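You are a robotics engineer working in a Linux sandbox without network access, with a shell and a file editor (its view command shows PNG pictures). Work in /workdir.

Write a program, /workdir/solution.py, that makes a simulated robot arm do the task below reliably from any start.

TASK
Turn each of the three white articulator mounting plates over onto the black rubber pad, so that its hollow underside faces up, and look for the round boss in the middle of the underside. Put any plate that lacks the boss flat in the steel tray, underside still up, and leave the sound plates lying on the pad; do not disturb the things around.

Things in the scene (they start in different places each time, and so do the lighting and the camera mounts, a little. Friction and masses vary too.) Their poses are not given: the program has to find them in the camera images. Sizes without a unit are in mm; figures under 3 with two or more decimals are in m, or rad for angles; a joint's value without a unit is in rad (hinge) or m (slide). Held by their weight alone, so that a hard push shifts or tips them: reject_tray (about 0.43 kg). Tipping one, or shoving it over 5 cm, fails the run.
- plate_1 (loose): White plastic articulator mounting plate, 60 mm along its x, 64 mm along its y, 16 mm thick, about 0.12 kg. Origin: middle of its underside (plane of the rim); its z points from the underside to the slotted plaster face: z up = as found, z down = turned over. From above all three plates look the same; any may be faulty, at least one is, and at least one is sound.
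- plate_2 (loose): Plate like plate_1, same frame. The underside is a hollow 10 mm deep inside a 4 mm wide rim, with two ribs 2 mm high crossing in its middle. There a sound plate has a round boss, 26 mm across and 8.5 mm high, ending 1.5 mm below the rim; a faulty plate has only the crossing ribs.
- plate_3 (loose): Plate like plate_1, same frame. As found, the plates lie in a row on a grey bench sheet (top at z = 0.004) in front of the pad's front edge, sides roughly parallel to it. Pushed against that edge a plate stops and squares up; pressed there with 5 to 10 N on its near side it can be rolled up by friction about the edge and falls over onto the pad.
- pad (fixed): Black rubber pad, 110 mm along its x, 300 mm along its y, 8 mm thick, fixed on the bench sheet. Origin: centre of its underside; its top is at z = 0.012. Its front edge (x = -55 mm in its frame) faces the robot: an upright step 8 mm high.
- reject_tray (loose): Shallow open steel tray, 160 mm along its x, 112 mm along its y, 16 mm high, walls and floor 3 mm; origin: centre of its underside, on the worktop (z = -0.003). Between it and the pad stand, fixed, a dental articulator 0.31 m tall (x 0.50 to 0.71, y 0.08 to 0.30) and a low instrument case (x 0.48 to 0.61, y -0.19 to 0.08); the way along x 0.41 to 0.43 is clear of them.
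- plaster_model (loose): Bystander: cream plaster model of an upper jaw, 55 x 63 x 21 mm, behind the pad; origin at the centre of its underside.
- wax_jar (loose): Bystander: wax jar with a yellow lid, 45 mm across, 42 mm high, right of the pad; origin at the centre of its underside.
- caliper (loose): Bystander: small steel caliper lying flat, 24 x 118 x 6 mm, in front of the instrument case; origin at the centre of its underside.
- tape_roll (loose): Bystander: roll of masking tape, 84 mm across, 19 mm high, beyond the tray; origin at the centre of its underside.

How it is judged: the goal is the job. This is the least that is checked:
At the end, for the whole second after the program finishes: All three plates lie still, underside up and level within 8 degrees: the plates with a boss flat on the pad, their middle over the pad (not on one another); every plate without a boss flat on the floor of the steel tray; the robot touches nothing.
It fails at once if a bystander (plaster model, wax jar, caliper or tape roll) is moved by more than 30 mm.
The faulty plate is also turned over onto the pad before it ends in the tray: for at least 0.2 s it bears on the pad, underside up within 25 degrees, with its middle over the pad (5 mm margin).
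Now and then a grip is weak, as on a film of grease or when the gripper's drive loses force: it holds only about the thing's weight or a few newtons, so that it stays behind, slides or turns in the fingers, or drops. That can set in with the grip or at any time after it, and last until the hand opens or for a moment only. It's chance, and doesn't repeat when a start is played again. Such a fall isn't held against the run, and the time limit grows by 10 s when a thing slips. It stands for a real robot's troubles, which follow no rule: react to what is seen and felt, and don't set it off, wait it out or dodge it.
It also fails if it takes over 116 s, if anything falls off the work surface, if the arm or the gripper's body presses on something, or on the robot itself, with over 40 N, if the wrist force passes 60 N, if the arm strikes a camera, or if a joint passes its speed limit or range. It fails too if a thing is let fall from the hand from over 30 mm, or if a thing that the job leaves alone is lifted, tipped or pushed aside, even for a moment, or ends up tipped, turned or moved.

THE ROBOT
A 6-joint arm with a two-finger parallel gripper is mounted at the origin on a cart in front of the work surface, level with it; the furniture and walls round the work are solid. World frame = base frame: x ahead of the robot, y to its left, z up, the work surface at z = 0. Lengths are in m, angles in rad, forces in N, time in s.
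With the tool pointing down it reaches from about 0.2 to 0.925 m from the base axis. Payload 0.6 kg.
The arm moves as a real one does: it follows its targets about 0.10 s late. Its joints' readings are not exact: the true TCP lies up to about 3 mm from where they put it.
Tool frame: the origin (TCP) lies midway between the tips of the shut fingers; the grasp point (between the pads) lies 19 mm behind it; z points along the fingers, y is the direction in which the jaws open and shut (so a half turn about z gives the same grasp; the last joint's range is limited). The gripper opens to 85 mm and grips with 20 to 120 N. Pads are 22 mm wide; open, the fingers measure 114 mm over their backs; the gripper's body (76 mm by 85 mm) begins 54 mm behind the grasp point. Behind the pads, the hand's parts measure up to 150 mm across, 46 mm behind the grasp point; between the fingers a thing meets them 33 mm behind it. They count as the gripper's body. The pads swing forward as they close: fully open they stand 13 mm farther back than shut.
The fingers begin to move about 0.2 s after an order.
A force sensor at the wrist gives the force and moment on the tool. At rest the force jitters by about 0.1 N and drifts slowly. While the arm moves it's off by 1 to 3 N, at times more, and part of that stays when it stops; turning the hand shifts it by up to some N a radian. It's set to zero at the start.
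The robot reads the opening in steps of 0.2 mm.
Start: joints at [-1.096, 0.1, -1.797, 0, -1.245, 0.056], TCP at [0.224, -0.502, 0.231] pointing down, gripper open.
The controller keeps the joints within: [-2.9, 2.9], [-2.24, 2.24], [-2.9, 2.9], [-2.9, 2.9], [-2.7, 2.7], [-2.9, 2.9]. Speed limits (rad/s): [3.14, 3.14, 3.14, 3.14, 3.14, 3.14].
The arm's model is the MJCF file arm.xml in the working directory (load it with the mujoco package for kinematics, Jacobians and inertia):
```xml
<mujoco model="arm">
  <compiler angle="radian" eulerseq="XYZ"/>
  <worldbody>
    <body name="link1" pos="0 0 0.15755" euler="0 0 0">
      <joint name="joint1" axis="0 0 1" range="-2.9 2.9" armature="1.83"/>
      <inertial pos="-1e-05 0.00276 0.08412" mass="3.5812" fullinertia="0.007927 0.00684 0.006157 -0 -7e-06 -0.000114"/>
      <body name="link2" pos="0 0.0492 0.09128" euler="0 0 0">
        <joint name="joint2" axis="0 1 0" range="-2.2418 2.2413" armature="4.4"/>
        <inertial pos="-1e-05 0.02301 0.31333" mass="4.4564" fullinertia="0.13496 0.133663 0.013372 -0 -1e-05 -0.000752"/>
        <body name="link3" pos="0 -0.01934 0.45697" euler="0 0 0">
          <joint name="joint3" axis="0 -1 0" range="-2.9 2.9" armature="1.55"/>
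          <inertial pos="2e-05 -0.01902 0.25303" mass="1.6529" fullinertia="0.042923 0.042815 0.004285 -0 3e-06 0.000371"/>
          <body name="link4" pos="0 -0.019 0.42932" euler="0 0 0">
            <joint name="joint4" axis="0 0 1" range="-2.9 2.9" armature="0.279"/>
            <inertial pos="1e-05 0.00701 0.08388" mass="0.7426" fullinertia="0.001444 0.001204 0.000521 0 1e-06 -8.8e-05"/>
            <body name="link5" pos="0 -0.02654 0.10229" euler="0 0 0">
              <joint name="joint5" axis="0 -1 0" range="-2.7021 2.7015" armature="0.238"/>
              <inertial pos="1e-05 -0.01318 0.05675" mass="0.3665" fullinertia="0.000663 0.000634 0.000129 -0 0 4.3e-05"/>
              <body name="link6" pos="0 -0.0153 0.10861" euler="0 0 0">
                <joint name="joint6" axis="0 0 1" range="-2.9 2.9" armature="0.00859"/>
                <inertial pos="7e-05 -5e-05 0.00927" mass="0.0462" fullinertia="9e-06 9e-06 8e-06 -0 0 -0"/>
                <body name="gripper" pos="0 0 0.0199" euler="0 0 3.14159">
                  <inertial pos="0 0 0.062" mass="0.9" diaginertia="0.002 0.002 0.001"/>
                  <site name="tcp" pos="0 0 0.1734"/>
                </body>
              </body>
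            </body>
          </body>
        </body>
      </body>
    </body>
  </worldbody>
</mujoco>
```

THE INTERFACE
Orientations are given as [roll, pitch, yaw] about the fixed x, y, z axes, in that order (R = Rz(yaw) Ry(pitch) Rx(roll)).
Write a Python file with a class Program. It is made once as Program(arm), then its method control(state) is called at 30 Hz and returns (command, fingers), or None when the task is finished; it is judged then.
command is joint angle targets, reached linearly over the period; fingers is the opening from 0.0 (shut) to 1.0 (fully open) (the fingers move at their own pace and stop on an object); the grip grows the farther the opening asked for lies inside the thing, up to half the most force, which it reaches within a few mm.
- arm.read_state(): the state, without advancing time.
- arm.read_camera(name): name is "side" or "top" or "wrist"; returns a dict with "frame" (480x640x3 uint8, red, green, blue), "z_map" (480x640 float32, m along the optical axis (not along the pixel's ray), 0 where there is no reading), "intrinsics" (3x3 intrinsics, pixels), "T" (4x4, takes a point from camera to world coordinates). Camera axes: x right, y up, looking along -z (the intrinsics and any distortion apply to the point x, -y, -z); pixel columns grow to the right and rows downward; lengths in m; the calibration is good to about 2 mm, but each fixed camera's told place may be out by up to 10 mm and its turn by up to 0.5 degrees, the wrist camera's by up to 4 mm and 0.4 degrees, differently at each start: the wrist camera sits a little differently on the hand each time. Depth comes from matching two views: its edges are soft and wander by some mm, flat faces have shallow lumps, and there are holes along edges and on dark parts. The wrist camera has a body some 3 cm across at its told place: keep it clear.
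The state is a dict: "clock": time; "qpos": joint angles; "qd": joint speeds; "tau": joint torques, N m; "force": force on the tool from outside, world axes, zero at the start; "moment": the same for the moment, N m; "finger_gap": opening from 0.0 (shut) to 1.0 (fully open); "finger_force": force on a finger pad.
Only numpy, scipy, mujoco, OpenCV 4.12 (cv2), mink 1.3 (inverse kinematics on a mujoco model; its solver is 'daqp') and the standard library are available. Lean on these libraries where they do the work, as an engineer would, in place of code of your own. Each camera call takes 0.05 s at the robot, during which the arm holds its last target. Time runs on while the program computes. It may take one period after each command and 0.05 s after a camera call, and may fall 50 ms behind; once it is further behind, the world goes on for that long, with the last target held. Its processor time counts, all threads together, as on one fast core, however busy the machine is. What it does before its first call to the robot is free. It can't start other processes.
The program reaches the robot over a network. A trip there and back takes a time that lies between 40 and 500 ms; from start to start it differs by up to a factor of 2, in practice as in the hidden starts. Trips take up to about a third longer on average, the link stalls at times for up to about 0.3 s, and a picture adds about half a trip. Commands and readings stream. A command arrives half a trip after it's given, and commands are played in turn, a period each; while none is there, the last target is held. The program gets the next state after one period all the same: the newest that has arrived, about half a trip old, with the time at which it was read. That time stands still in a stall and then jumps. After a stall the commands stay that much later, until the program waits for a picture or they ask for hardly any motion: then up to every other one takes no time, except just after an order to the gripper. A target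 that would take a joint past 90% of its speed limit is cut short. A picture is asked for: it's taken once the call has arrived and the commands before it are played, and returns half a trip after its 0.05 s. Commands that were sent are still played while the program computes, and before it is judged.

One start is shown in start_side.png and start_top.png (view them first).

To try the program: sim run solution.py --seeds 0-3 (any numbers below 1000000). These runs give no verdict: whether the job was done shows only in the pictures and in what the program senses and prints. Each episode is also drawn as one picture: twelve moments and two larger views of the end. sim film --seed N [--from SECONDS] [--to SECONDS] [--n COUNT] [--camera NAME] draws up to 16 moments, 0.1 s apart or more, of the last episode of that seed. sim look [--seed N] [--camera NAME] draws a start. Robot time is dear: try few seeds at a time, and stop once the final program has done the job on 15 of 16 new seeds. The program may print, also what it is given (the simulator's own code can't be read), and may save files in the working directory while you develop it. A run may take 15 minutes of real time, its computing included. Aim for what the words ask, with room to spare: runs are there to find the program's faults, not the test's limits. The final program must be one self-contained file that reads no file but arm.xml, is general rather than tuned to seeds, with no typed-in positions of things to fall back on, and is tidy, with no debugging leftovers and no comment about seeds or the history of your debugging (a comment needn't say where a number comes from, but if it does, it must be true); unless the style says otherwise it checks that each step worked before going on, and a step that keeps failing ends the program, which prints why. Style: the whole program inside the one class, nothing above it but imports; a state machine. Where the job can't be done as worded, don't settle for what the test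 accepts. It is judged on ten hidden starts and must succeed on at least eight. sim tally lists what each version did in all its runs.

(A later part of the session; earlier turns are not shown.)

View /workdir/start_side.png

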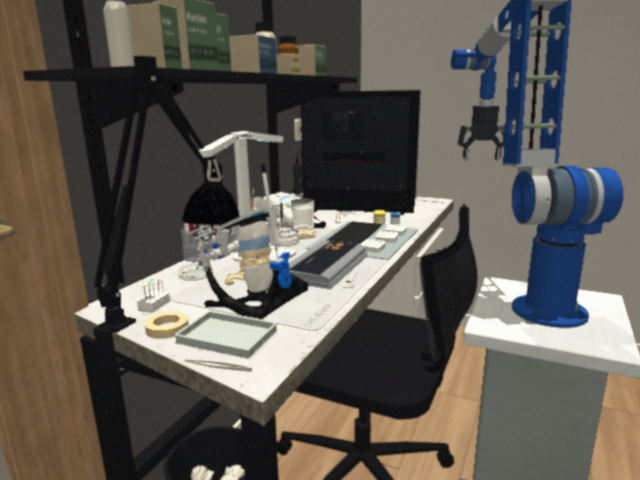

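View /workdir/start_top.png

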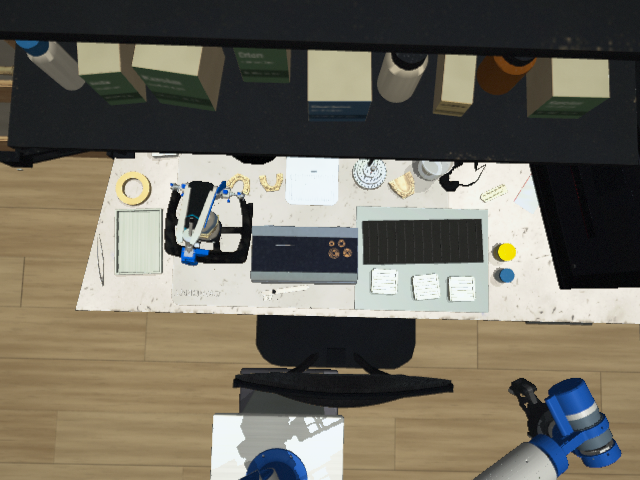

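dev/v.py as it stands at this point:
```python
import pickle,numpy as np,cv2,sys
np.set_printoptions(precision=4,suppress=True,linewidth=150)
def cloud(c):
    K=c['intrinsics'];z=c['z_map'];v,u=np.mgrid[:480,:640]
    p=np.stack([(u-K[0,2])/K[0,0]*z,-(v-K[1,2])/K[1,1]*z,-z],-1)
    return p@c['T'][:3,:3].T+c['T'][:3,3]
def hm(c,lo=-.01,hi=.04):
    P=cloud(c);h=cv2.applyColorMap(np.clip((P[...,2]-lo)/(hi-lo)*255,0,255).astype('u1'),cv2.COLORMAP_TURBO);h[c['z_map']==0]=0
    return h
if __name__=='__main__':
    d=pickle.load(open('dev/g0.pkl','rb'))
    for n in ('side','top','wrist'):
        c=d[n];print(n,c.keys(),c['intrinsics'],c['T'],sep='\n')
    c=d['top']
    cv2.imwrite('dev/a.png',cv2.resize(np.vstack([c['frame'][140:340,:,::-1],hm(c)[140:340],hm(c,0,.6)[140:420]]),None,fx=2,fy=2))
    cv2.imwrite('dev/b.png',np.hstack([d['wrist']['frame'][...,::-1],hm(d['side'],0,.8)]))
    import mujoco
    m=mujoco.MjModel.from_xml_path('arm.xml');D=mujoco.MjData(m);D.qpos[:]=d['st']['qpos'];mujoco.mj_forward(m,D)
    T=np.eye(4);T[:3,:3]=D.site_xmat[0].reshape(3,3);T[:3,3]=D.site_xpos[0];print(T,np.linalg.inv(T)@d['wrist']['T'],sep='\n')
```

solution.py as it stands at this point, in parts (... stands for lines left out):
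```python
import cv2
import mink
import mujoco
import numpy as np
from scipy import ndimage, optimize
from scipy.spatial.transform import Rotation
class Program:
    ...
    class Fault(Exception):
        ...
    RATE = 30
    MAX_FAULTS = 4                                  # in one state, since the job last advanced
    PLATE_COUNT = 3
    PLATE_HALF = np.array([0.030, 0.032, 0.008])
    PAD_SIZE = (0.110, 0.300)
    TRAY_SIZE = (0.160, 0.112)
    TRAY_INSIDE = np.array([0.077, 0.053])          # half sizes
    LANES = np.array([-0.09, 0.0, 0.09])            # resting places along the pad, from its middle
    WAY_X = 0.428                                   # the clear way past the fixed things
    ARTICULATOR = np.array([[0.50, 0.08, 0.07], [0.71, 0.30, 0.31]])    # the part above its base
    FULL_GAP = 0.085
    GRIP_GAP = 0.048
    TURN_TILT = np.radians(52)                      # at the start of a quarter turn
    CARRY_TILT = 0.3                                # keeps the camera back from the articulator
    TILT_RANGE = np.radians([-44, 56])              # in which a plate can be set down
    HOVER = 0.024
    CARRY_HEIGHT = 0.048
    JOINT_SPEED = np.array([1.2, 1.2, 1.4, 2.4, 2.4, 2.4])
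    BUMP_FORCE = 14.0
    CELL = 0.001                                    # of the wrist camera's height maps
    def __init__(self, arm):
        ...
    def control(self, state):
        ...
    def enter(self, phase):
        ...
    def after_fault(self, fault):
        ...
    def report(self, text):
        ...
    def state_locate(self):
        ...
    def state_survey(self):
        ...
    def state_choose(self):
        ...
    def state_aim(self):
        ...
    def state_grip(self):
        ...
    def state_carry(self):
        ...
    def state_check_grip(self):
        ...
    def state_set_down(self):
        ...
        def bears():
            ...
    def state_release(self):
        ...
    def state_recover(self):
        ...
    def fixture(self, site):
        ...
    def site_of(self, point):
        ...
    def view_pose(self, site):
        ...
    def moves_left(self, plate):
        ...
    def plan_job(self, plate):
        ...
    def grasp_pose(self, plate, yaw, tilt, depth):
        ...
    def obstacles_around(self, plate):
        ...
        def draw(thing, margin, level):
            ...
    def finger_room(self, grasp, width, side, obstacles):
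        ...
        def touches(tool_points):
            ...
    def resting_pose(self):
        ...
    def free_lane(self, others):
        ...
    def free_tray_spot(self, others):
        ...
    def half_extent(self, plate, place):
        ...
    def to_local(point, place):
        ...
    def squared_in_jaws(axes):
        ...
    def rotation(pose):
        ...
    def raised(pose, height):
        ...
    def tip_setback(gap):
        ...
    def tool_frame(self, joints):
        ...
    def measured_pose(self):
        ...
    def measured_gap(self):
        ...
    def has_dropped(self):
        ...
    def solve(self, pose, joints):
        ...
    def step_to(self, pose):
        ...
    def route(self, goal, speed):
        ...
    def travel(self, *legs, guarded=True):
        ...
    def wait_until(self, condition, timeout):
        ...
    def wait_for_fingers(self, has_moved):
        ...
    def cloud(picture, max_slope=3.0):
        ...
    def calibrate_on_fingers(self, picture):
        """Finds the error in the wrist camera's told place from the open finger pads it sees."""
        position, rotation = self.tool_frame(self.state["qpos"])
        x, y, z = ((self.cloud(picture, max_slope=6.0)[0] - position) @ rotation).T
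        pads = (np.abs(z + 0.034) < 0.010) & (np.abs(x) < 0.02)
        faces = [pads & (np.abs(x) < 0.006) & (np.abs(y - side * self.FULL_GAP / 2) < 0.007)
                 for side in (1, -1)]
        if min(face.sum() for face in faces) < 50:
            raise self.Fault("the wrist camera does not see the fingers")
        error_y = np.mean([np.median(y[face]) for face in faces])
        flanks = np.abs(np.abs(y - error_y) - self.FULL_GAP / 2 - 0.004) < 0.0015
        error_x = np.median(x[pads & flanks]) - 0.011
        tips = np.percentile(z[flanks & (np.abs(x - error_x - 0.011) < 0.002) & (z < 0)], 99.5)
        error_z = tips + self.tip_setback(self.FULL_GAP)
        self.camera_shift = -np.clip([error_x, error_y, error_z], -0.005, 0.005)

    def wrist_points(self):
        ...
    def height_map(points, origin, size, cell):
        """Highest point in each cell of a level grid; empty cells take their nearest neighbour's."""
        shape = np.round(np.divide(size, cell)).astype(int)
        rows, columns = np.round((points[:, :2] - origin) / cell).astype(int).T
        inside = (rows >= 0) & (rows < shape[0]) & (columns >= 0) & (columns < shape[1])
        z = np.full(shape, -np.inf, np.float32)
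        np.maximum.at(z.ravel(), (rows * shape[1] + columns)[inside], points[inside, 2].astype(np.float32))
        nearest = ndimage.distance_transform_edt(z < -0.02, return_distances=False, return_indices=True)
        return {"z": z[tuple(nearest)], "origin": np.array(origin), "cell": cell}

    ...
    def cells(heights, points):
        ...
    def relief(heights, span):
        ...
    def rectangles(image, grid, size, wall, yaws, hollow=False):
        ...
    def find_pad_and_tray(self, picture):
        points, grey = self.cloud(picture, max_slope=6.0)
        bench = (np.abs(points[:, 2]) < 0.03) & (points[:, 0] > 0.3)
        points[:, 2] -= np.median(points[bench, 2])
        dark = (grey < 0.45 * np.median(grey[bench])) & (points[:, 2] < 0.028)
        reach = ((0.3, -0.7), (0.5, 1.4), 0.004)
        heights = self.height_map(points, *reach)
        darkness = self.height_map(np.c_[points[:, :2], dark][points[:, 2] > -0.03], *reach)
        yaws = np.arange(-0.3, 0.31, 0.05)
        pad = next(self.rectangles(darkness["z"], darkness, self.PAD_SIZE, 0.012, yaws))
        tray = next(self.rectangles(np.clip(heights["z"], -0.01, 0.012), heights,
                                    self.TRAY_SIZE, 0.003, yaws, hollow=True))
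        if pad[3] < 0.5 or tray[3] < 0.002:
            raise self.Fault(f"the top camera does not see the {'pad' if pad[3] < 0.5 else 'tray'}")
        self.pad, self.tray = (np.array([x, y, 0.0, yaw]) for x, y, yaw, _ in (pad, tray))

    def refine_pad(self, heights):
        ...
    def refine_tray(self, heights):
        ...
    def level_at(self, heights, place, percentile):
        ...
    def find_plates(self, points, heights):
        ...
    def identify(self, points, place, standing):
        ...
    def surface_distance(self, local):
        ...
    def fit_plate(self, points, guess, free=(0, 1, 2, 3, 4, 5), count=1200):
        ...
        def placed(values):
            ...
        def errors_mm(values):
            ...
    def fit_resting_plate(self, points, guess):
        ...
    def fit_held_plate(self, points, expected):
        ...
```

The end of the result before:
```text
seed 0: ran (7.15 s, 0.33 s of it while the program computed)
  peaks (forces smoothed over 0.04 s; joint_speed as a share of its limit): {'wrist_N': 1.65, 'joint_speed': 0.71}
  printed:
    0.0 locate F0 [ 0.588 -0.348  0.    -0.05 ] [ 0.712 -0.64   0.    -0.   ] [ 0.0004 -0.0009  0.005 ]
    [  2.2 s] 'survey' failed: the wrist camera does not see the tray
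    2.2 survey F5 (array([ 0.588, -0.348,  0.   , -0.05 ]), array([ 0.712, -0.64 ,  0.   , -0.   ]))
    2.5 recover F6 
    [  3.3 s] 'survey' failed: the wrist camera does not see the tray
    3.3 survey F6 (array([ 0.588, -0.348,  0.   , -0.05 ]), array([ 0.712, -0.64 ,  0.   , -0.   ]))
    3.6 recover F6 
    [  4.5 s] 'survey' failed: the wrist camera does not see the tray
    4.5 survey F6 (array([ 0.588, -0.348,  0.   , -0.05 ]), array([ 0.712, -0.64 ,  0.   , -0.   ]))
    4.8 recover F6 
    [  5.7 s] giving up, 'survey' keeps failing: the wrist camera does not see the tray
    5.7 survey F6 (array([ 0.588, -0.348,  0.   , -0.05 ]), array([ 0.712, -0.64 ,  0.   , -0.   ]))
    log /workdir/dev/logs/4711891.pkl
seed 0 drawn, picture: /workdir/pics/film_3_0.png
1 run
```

```bash
cd /workdir; cat > dev/o.py <<'E'
import sys;sys.path[:0]=['dev','.']
from v import *
from solution import Program
d=pickle.load(open('dev/g1.pkl','rb'));d0=pickle.load(open('dev/g0.pkl','rb'));d0['wrist']['st']=d0['st']
s=Program(None)
for c in d0['wrist'],d['w0'],d['a'],d['c'],d['d'],d['f']:
    p,R=s.tool_frame(c['st']['qpos']);s.state=c['st'];s.calibrate_on_fingers(c);e=-s.camera_shift;print(e)
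    for sd in (1,-1):
        zs=np.arange(-.018,-.008,.0005)
        L=np.c_[0*zs+.011+e[0],0*zs+sd*.047+e[1],zs]
        C=(L@R.T+p-c['T'][:3,3])@c['T'][:3,:3]*[1,-1,-1]@c['intrinsics'].T
        u,v=np.round(C[:,:2]/C[:,2:]).astype(int).T
        print(c['frame'][v,u,1],'\n',(c['z_map'][v,u]*1e3).astype(int))
E
python dev/o.py
```

```text
[-0.0002  0.001  -0.005 ]
[149 151 149 144 144 142 144 146 142 139 134 136 137 143 143 154 153 153 156 155] 
 [   0    0    0    0    0 1242 1257 1250 1254 1253 1251 1251 1256 1253 1253 1249 1252 1252 1250 1248]
[30 29 30 30 30 28 29 31 31 29 29 35 31 29 26 30 30 29 30 29] 
 [377 360 495   0 678 693   0   0   0 698 698 699 697 698 698 695 695 696 696 695]
[-0.0005 -0.0029 -0.005 ]
[121 119 115 100 165 165 152 150 158 158 157 153 153 154 157 151 146 153 153 150] 
 [ 160  195  274  390    0    0    0    0    0 1242 1256 1254 1254 1257 1254 1254 1251 1252 1252 1253]
[109 112 110 110  17  24  28  32  31  27  28  32  28  27  27  31  25  29  29  30] 
 [146   0   0   0   0   0   0   0 677 698 700   0   0   0 700 700 700 699 697 698]
[-0.0006 -0.0029 -0.005 ]
[ 90  87  85  79  79 123 167 161 158 160 158 158 160 158 159 159 157 155 167 242] 
 [153 172 205   0   0   0   0   0 377 384 387 387 385 387 385 384 382 383 377 373]
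[ 87  82  82  79 118 158 152 149 152 151 150 150 151 151 149 151 149 150 150 150] 
 [  0 186 186   0   0 353 377 385 386 385 385 384 384 385 385 386 385 385 385 386]
[-0.0005 -0.0029 -0.005 ]
[ 91  92  89  74  87  89 117 112 113 113 113 112 113 112 112 112 111 111 111 111] 
 [  0   0   0   0 208 204 212 214 215 217 217 217 218 218 218 217 219 218 218 218]
[ 90  86  71  72  84 112 110 109 110 110 110 110 108 110 110 110 108 108 109 108] 
 [146 155 171 175 192 207 212 216 218 218 217 217 218 218 218 218 220 220 217 219]
[-0.0005 -0.0027 -0.005 ]
[138 141 139 122 122 112 134 130 129 129 125 125 226 110 130 131 121 121 110 238] 
 [154 169 182 191 191 197 200 201 200 200 201 201 201 200 200 201 200 200 202 202]
[140 138 138 121 118 146 138 134 135 134 134 134 134 133 133 135 135 135 121 122] 
 [148   0   0   0   0 197 208 211 212 212 213 212 210 209 209 207 207 206 207 205]
[-0.0005 -0.0028 -0.005 ]
[67 69 69 56 56  0  8 11  6  5  2  2  9  9  4  8 11 50 96 93] 
 [ 153  170  205  251  251  322  486    0    0  970 1022 1022 1035 1033 1035 1042 1050 1061 1074 1090]
[68 65 65 52 88 86 88 88 88 89 89 86 83 83 77 78 79 79 75 77] 
 [ 156  183  183    0    0    0    0 1067 1109 1110 1117 1111 1111 1106 1112 1109 1109 1108 1108 1089]
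```

```bash
cd /workdir; cat > dev/o.py <<'E'
import sys;sys.path[:0]=['dev','.']
from v import *
from solution import Program
np.set_printoptions(linewidth=400)
d=pickle.load(open('dev/g1.pkl','rb'));d0=pickle.load(open('dev/g0.pkl','rb'));d0['wrist']['st']=d0['st']
s=Program(None)
for c in d0['wrist'],d['w0'],d['a'],d['e']:
    p,R=s.tool_frame(c['st']['qpos']);s.state=c['st']
    if c is not d['e']:s.calibrate_on_fingers(c)
    e=-s.camera_shift;print(e,c['st']['finger_gap'])
    for sd in (1,-1):
        zs=np.arange(-.06,.004,.00025)
        L=np.c_[0*zs+.011+e[0],0*zs+sd*(.0045+c['st']['finger_gap']*.0425)+e[1],zs]
        C=(L@R.T+p-c['T'][:3,3])@c['T'][:3,:3]*[1,-1,-1]@c['intrinsics'].T
        u,v=np.round(C[:,:2]/C[:,2:]).astype(int).T
        col=c['frame'][v,u].astype(float);ref=np.median(col[100:140],0);bad=abs(col-ref).max(1)>.13*ref.max()
        print(zs[bad&(zs>-.03)][0],zs[bad&(zs<-.03)][-1:])
c=d['e'];P=cloud(c);print(np.median(P[100:250,200:600,2]))
E
python dev/o.py
```

```text
[-0.0002  0.001  -0.005 ] 0.9990632318501169
-0.01849999999999996 [-0.054]
-0.019499999999999962 [-0.054]
[-0.0005 -0.0029 -0.005 ] 0.9990632318501169
-0.01649999999999996 [-0.05]
-0.01624999999999996 [-0.05]
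[-0.0006 -0.0029 -0.005 ] 0.9990632318501169
-0.01574999999999996 [-0.0495]
-0.01624999999999996 [-0.05]
[-0.0006 -0.0029 -0.005 ] 0.0
-0.002749999999999947 [-0.0365]
-0.002749999999999947 [-0.0365]
0.01162527619804285
```

```bash
cd /workdir; cat > dev/ed.py <<'E'
def rep(*pairs):
    t=open('/workdir/solution.py').read()
    for a,b in zip(pairs[::2],pairs[1::2]):
        assert t.count(a)==1,(t.count(a),a)
        t=t.replace(a,b)
    open('/workdir/solution.py','w').write(t)
E
PYTHONPATH=dev python - <<'E'
from ed import rep
rep('''        tips = np.percentile(z[flanks & (np.abs(x - error_x - 0.011) < 0.002) & (z < 0)], 99.5)
        error_z = tips + self.tip_setback(self.FULL_GAP)
''','''        # Along the fingers the mark is where a pad's light flank ends against the dark finger.
        along, ends = np.arange(-0.03, -0.06, -0.00025), []
        for side in (1, -1):
            line = np.outer(along, [0, 0, 1]) + [0.011 + error_x, side * 0.047 + error_y, 0]
            rays = (line @ rotation.T + position - picture["T"][:3, 3]) @ picture["T"][:3, :3]
            pixels = rays * [1, -1, -1] @ picture["intrinsics"].T
            columns, rows = (pixels[:, :2] / pixels[:, 2:]).T
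            green = ndimage.map_coordinates(picture["frame"][..., 1], [rows, columns], order=1)
            ends.append(along[np.argmax(green < 0.87 * np.median(green[:40]))])
        error_z = np.mean(ends) + self.tip_setback(self.FULL_GAP) + 0.037
''',
'''        return {"z": z[tuple(nearest)], "origin"''','''        return {"z": z[tuple(nearest)], "seen": z > -0.02, "origin"''',
'''        tray = next(self.rectangles(np.clip(heights["z"], -0.01, 0.012), heights,
''','''        low = heights["seen"] & (ndimage.maximum_filter(heights["z"], 5) < 0.03)
        tray = next(self.rectangles(np.clip(heights["z"], -0.005, 0.012) * low, heights,
''')
E
cat > dev/o.py <<'E'
import sys,glob;sys.path[:0]=['dev','.']
from v import *
from solution import Program
import itertools
class Q(Program):
    def rectangles(s,*a,**k):
        r=list(itertools.islice(Program.rectangles(*a,**k),3));print(np.array(r).ravel());return iter(r)
s=Q(None)
d=pickle.load(open('dev/g1.pkl','rb'))
for t,w in [(d['top'],d['w0'])]+[pickle.load(open(f,'rb'))[0][:2] for f in glob.glob('dev/logs/*')]:
    s.find_pad_and_tray(t);s.state=w['st'];s.calibrate_on_fingers(w);print('   shift',s.camera_shift)
E
python dev/o.py
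```

```text
[ 0.6    -0.344  -0.05    0.9134  0.604  -0.316  -0.05    0.6323  0.6    -0.376  -0.05    0.6227]
[0.5    0.368  0.1    0.0055 0.468  0.364  0.1    0.0028 0.44   0.36   0.15   0.0021]
   shift [0.0005 0.0029 0.0012]
[ 0.588  -0.348  -0.05    0.9003  0.588  -0.316  -0.05    0.6171  0.584  -0.376  -0.05    0.6118]
[ 0.548   0.36   -0.      0.0047  0.58    0.36   -0.      0.0028  0.516   0.36   -0.05    0.0025]
   shift [ 0.0003 -0.0009  0.0042]
```

```bash
cd /workdir; cat solution.py dev/tail.py > dev/t.py; sim run dev/t.py --seeds 0
```

```text
seed 0: stopped at 114.12 s: the program stopped with an error, or used up its computing time (114.12 s, 0.72 s of it while the program computed)
  peaks (forces smoothed over 0.04 s; joint_speed as a share of its limit): {'wrist_N': 17.96, 'joint_speed': 0.73}
  printed:
    Traceback (most recent call last):
      File "/workdir/dev/t.py", line 787, in control
        s.sv=1; n='/workdir/dev/logs/%d.pkl'%(int(s.log[0]['T'][0,3]*1e7)); print('log',n); pickle.dump((s.log,s.tr),open(n,'wb'))
                                                                                            ~~~~~~~~~~~^^^^^^^^^^^^^^^^^^^^^^^^^^^
    OSError: [Errno 27] File too large
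    0.0 locate F0 [ 0.588 -0.348  0.    -0.05 ] [ 0.548  0.36   0.    -0.   ] [ 0.0004 -0.0009  0.0042]
    3.5 survey F8 (array([ 0.588, -0.348,  0.   , -0.05 ]), array([ 0.54  ,  0.358 , -0.0015, -0.    ]))
          edge None [0.5361 0.2176 0.0768] yaw 92.6 nz -0.022 m 0.94 0.29
          edge None [0.5832 0.2144 0.0223] yaw 77.6 nz -0.091 m 0.79 0.70
          underside False [0.5906 0.3859 0.0011] yaw -0.3 nz -0.999 m 0.81 0.46
    3.8 choose F6 
    6.1 survey F10 (array([ 0.584 , -0.348 ,  0.0109, -0.035 ]), array([ 0.54  ,  0.358 , -0.0015, -0.    ]))
          face None [ 0.4688 -0.2517  0.01  ] yaw -0.4 nz 1.000 m 0.99 0.27
          face None [ 0.4774 -0.4386  0.0096] yaw -5.0 nz 1.000 m 0.99 0.27
          face None [ 0.4817 -0.3435  0.0097] yaw -5.1 nz 1.000 m 0.99 0.29
    6.3 choose F6 [ 0.5953  0.3858 -0.0021 -0.005   0.3   ] 0.0744 -88.59
    9.2 aim F8 [-3.5335 -0.5481 -0.3091] 0.75
    [ 10.9 s] 'grip' failed: the fingers stopped at 48 mm
    10.9 grip F13 
    12.7 recover F8 
    13.9 survey F7 (array([ 0.584 , -0.348 ,  0.0109, -0.035 ]), array([ 0.542 ,  0.358 , -0.0015, -0.02  ]))
          edge None [0.5364 0.2126 0.08  ] yaw -88.1 nz -0.038 m 0.94 0.29
    14.1 choose F6 [ 0.491  -0.4398  0.0105 -0.0869  0.9076] 0.0741 0.0
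    16.9 aim F7 [ 0.7835 -1.1372  0.3649] 0.9466666666666667
    18.5 grip F6 0.06203905152224824 67.15283900499344
    20.1 carry F8 
    20.5 check_grip F6 [-1.4004  0.      1.0124] 3.0 0.9983333333333333
    21.8 set_down F7 dz -0.3
    22.7 release F13 
    22.7 choose F6 [ 0.5514 -0.4369  0.0439 -0.035   0.3   ] 0.084 -289.9
    24.1 aim F7 [-2.5969 -1.1188 -0.0635] 1.0
    25.5 grip F27 0.06251083138173302 69.03382614254951
    25.8 carry F5 
    26.5 check_grip F5 [-1.3869  0.     -1.1344] -0.8 0.9425
    27.8 set_down F7 dz 0.3
    28.8 release F6 
    28.8 choose F5 [ 0.5514 -0.4369  0.0446 -0.035   0.3   ] 0.084 -289.9
    29.8 aim F6 [-0.1603  0.1768 -0.6907] 1.0
    31.2 grip F28 0.06251083138173302 68.88269528746605
    31.6 carry F5 
    32.1 check_grip F6 [ 0.2497  0.     -1.1979] -0.4 0.9275
    33.2 set_down F7 dz 0.9
    34.1 release F18 
    34.1 choose F5 [ 0.5514 -0.4369  0.0452 -0.035   0.3   ] 0.084 -289.9
    35.0 aim F7 [-0.0015 -1.2313 -1.2835] 1.0
    36.4 grip F28 0.06227494145199063 69.36959534883499
    36.7 carry F7 
    37.2 check_grip F6 [0.5259 0.     0.7459] -0.4 1.0
    38.5 set_down F7 dz -0.7
    39.4 release F17 
    39.4 choose F5 [ 0.5514 -0.4369  0.0435 -0.035   0.3   ] 0.084 -289.9
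    40.2 aim F7 [-0.0876  1.2543  0.3873] 1.0
    41.6 grip F6 0.06227494145199063 68.72886188328266
    42.0 carry F6 
    42.5 check_grip F6 [0.1582 0.     1.2423] -0.4 1.0
    43.8 set_down F7 dz -1.2
    44.8 release F17 
    44.8 choose F6 [ 0.5514 -0.4369  0.043  -0.035   0.3   ] 0.084 -289.9
    45.7 aim F6 [-0.4664 -0.7558  0.8253] 1.0
    47.2 grip F7 0.06227494145199063 69.2367685586214
    47.6 carry F5 
    48.1 check_grip F6 [-0.1366  0.     -1.0799] -0.8 0.9316666666666666
    49.1 set_down F7 dz 0.9
    50.0 release F18 
    50.1 choose F5 [ 0.5514 -0.4369  0.0451 -0.035   0.3   ] 0.084 -289.9
    51.0 aim F6 [ 0.339  -1.6502 -1.2127] 1.0
    52.3 grip F6 0.06227494145199063 69.35313999652863
    52.6 carry F6 
    53.2 check_grip F6 [0.2804 0.     1.2434] -0.3 1.0
    54.5 set_down F7 dz -1.2
    55.4 release F18 
    55.4 choose F5 [ 0.5514 -0.4369  0.043  -0.035   0.3   ] 0.084 -289.9
    56.2 aim F6 [-0.4832 -0.9981  0.8538] 1.0
    57.5 grip F6 0.06227494145199063 69.33808095753193
    58.0 carry F6 
    58.4 check_grip F6 [0.455  0.     0.8271] -0.8 1.0
    59.7 set_down F6 dz -0.9
    60.6 release F17 
    60.7 choose F5 [ 0.5514 -0.4369  0.0434 -0.035   0.3   ] 0.084 -289.9
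    61.6 aim F6 [-0.3549 -1.4203  0.5343] 1.0
    63.0 grip F6 0.06227494145199063 69.27043698728085
    63.5 carry F6 
    63.9 check_grip F6 [ 0.4788  0.     -1.0343] -0.5 0.9275
    65.0 set_down F6 dz 1.0
    65.8 release F18 
    65.9 choose F5 [ 0.5514 -0.4369  0.0452 -0.035   0.3   ] 0.084 -289.9
    66.8 aim F7 [ 0.2879 -1.1767 -1.2918] 1.0
    68.2 grip F8 0.06227494145199063 69.14038605988026
    68.5 carry F6 
    69.0 check_grip F6 [-0.1456  0.     -0.8023] -1.0 0.93
    70.1 set_down F8 dz 0.8
    71.0 release F20 
    71.0 choose F6 [ 0.5514 -0.4369  0.045  -0.035   0.3   ] 0.084 -289.9
    71.8 aim F6 [ 0.6332 -1.5199 -1.1291] 1.0
    73.2 grip F7 0.06227494145199063 69.2250057309866
    73.6 carry F6 
    74.1 check_grip F6 [ 0.4902  0.     -1.2083] -0.2 0.9283333333333333
    75.1 set_down F7 dz 1.1
    76.1 release F18 
    76.1 choose F5 [ 0.5514 -0.4369  0.0454 -0.035   0.3   ] 0.084 -289.9
    77.0 aim F6 [-0.0622 -1.6729 -1.4626] 1.0
    78.3 grip F6 0.06227494145199063 69.36063699424267
    78.7 carry F6 
    79.2 check_grip F6 [0.7399 0.     0.3179] -0.6 1.0
    80.5 set_down F7 dz -0.2
    81.4 release F19 
    81.5 choose F6 [ 0.5514 -0.4369  0.044  -0.035   0.3   ] 0.084 -289.9
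    82.4 aim F7 [-0.5811 -0.7744 -0.134 ] 1.0
    83.8 grip F9 0.06227494145199063 69.13418434560299
    84.2 carry F6 
    84.6 check_grip F6 [0.1624 0.     1.1605] -0.5 1.0
    86.0 set_down F7 dz -1.3
    86.9 release F13 
    86.9 choose F5 [ 0.5514 -0.4369  0.0429 -0.035   0.3   ] 0.084 -289.9
    87.8 aim F6 [-0.0969 -1.3318  0.9765] 1.0
    89.1 grip F6 0.06227494145199063 69.339564666152
    89.5 carry F6 
    90.0 check_grip F6 [ 0.0857  0.     -1.0675] -0.7 0.9291666666666667
    91.0 set_down F7 dz 0.9
    92.0 release F17 
    92.0 choose F5 [ 0.5514 -0.4369  0.0451 -0.035   0.3   ] 0.084 -289.9
    93.1 aim F6 [ 0.3275 -0.837  -1.2101] 1.0
    94.4 grip F7 0.06227494145199063 69.65038642287254
    94.8 carry F6 
    95.2 check_grip F6 [ 0.2803  0.     -1.0852] -0.8 0.9325
    96.3 set_down F7 dz 0.9
    97.2 release F18 
    97.2 choose F5 [ 0.5514 -0.4369  0.0452 -0.035   0.3   ] 0.084 -289.9
    98.1 aim F6 [ 0.2107 -1.0456 -1.2941] 1.0
    99.4 grip F7 0.06227494145199063 69.29590858519077
    99.8 carry F6 
    100.3 check_grip F6 [0.2354 0.     1.2569] -0.5 1.0
    101.6 set_down F6 dz -1.3
    102.5 release F17 
    102.5 choose F5 [ 0.5514 -0.4369  0.043  -0.035   0.3   ] 0.084 -289.9
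    103.3 aim F7 [-0.2168 -1.043   0.9254] 1.0
    104.6 grip F28 0.06227494145199063 69.22179087996483
    105.0 carry F5 
    105.5 check_grip F6 [ 0.1623  0.     -0.9898] -0.7 0.9333333333333333
    106.6 set_down F7 dz 0.9
    107.4 release F17 
    107.5 choose F5 [ 0.5514 -0.4369  0.0451 -0.035   0.3   ] 0.084 -289.9
    108.4 aim F6 [ 0.4693 -1.7299 -1.2311] 1.0
    109.7 grip F6 0.06227494145199063 69.33870255947113
    110.1 carry F6 
    110.6 check_grip F6 [0.181  0.     1.2146] -1.1 1.0
    111.9 set_down F7 dz -1.2
    112.8 release F16 
    112.8 choose F5 [ 0.5514 -0.4369  0.043  -0.035   0.3   ] 0.084 -289.9
    113.7 aim F6 [-0.2333 -1.2046  0.9145] 0.9991666666666666
    log /workdir/dev/logs/4711891.pkl
seed 0 drawn, picture: /workdir/pics/film_4_0.png
1 run
```

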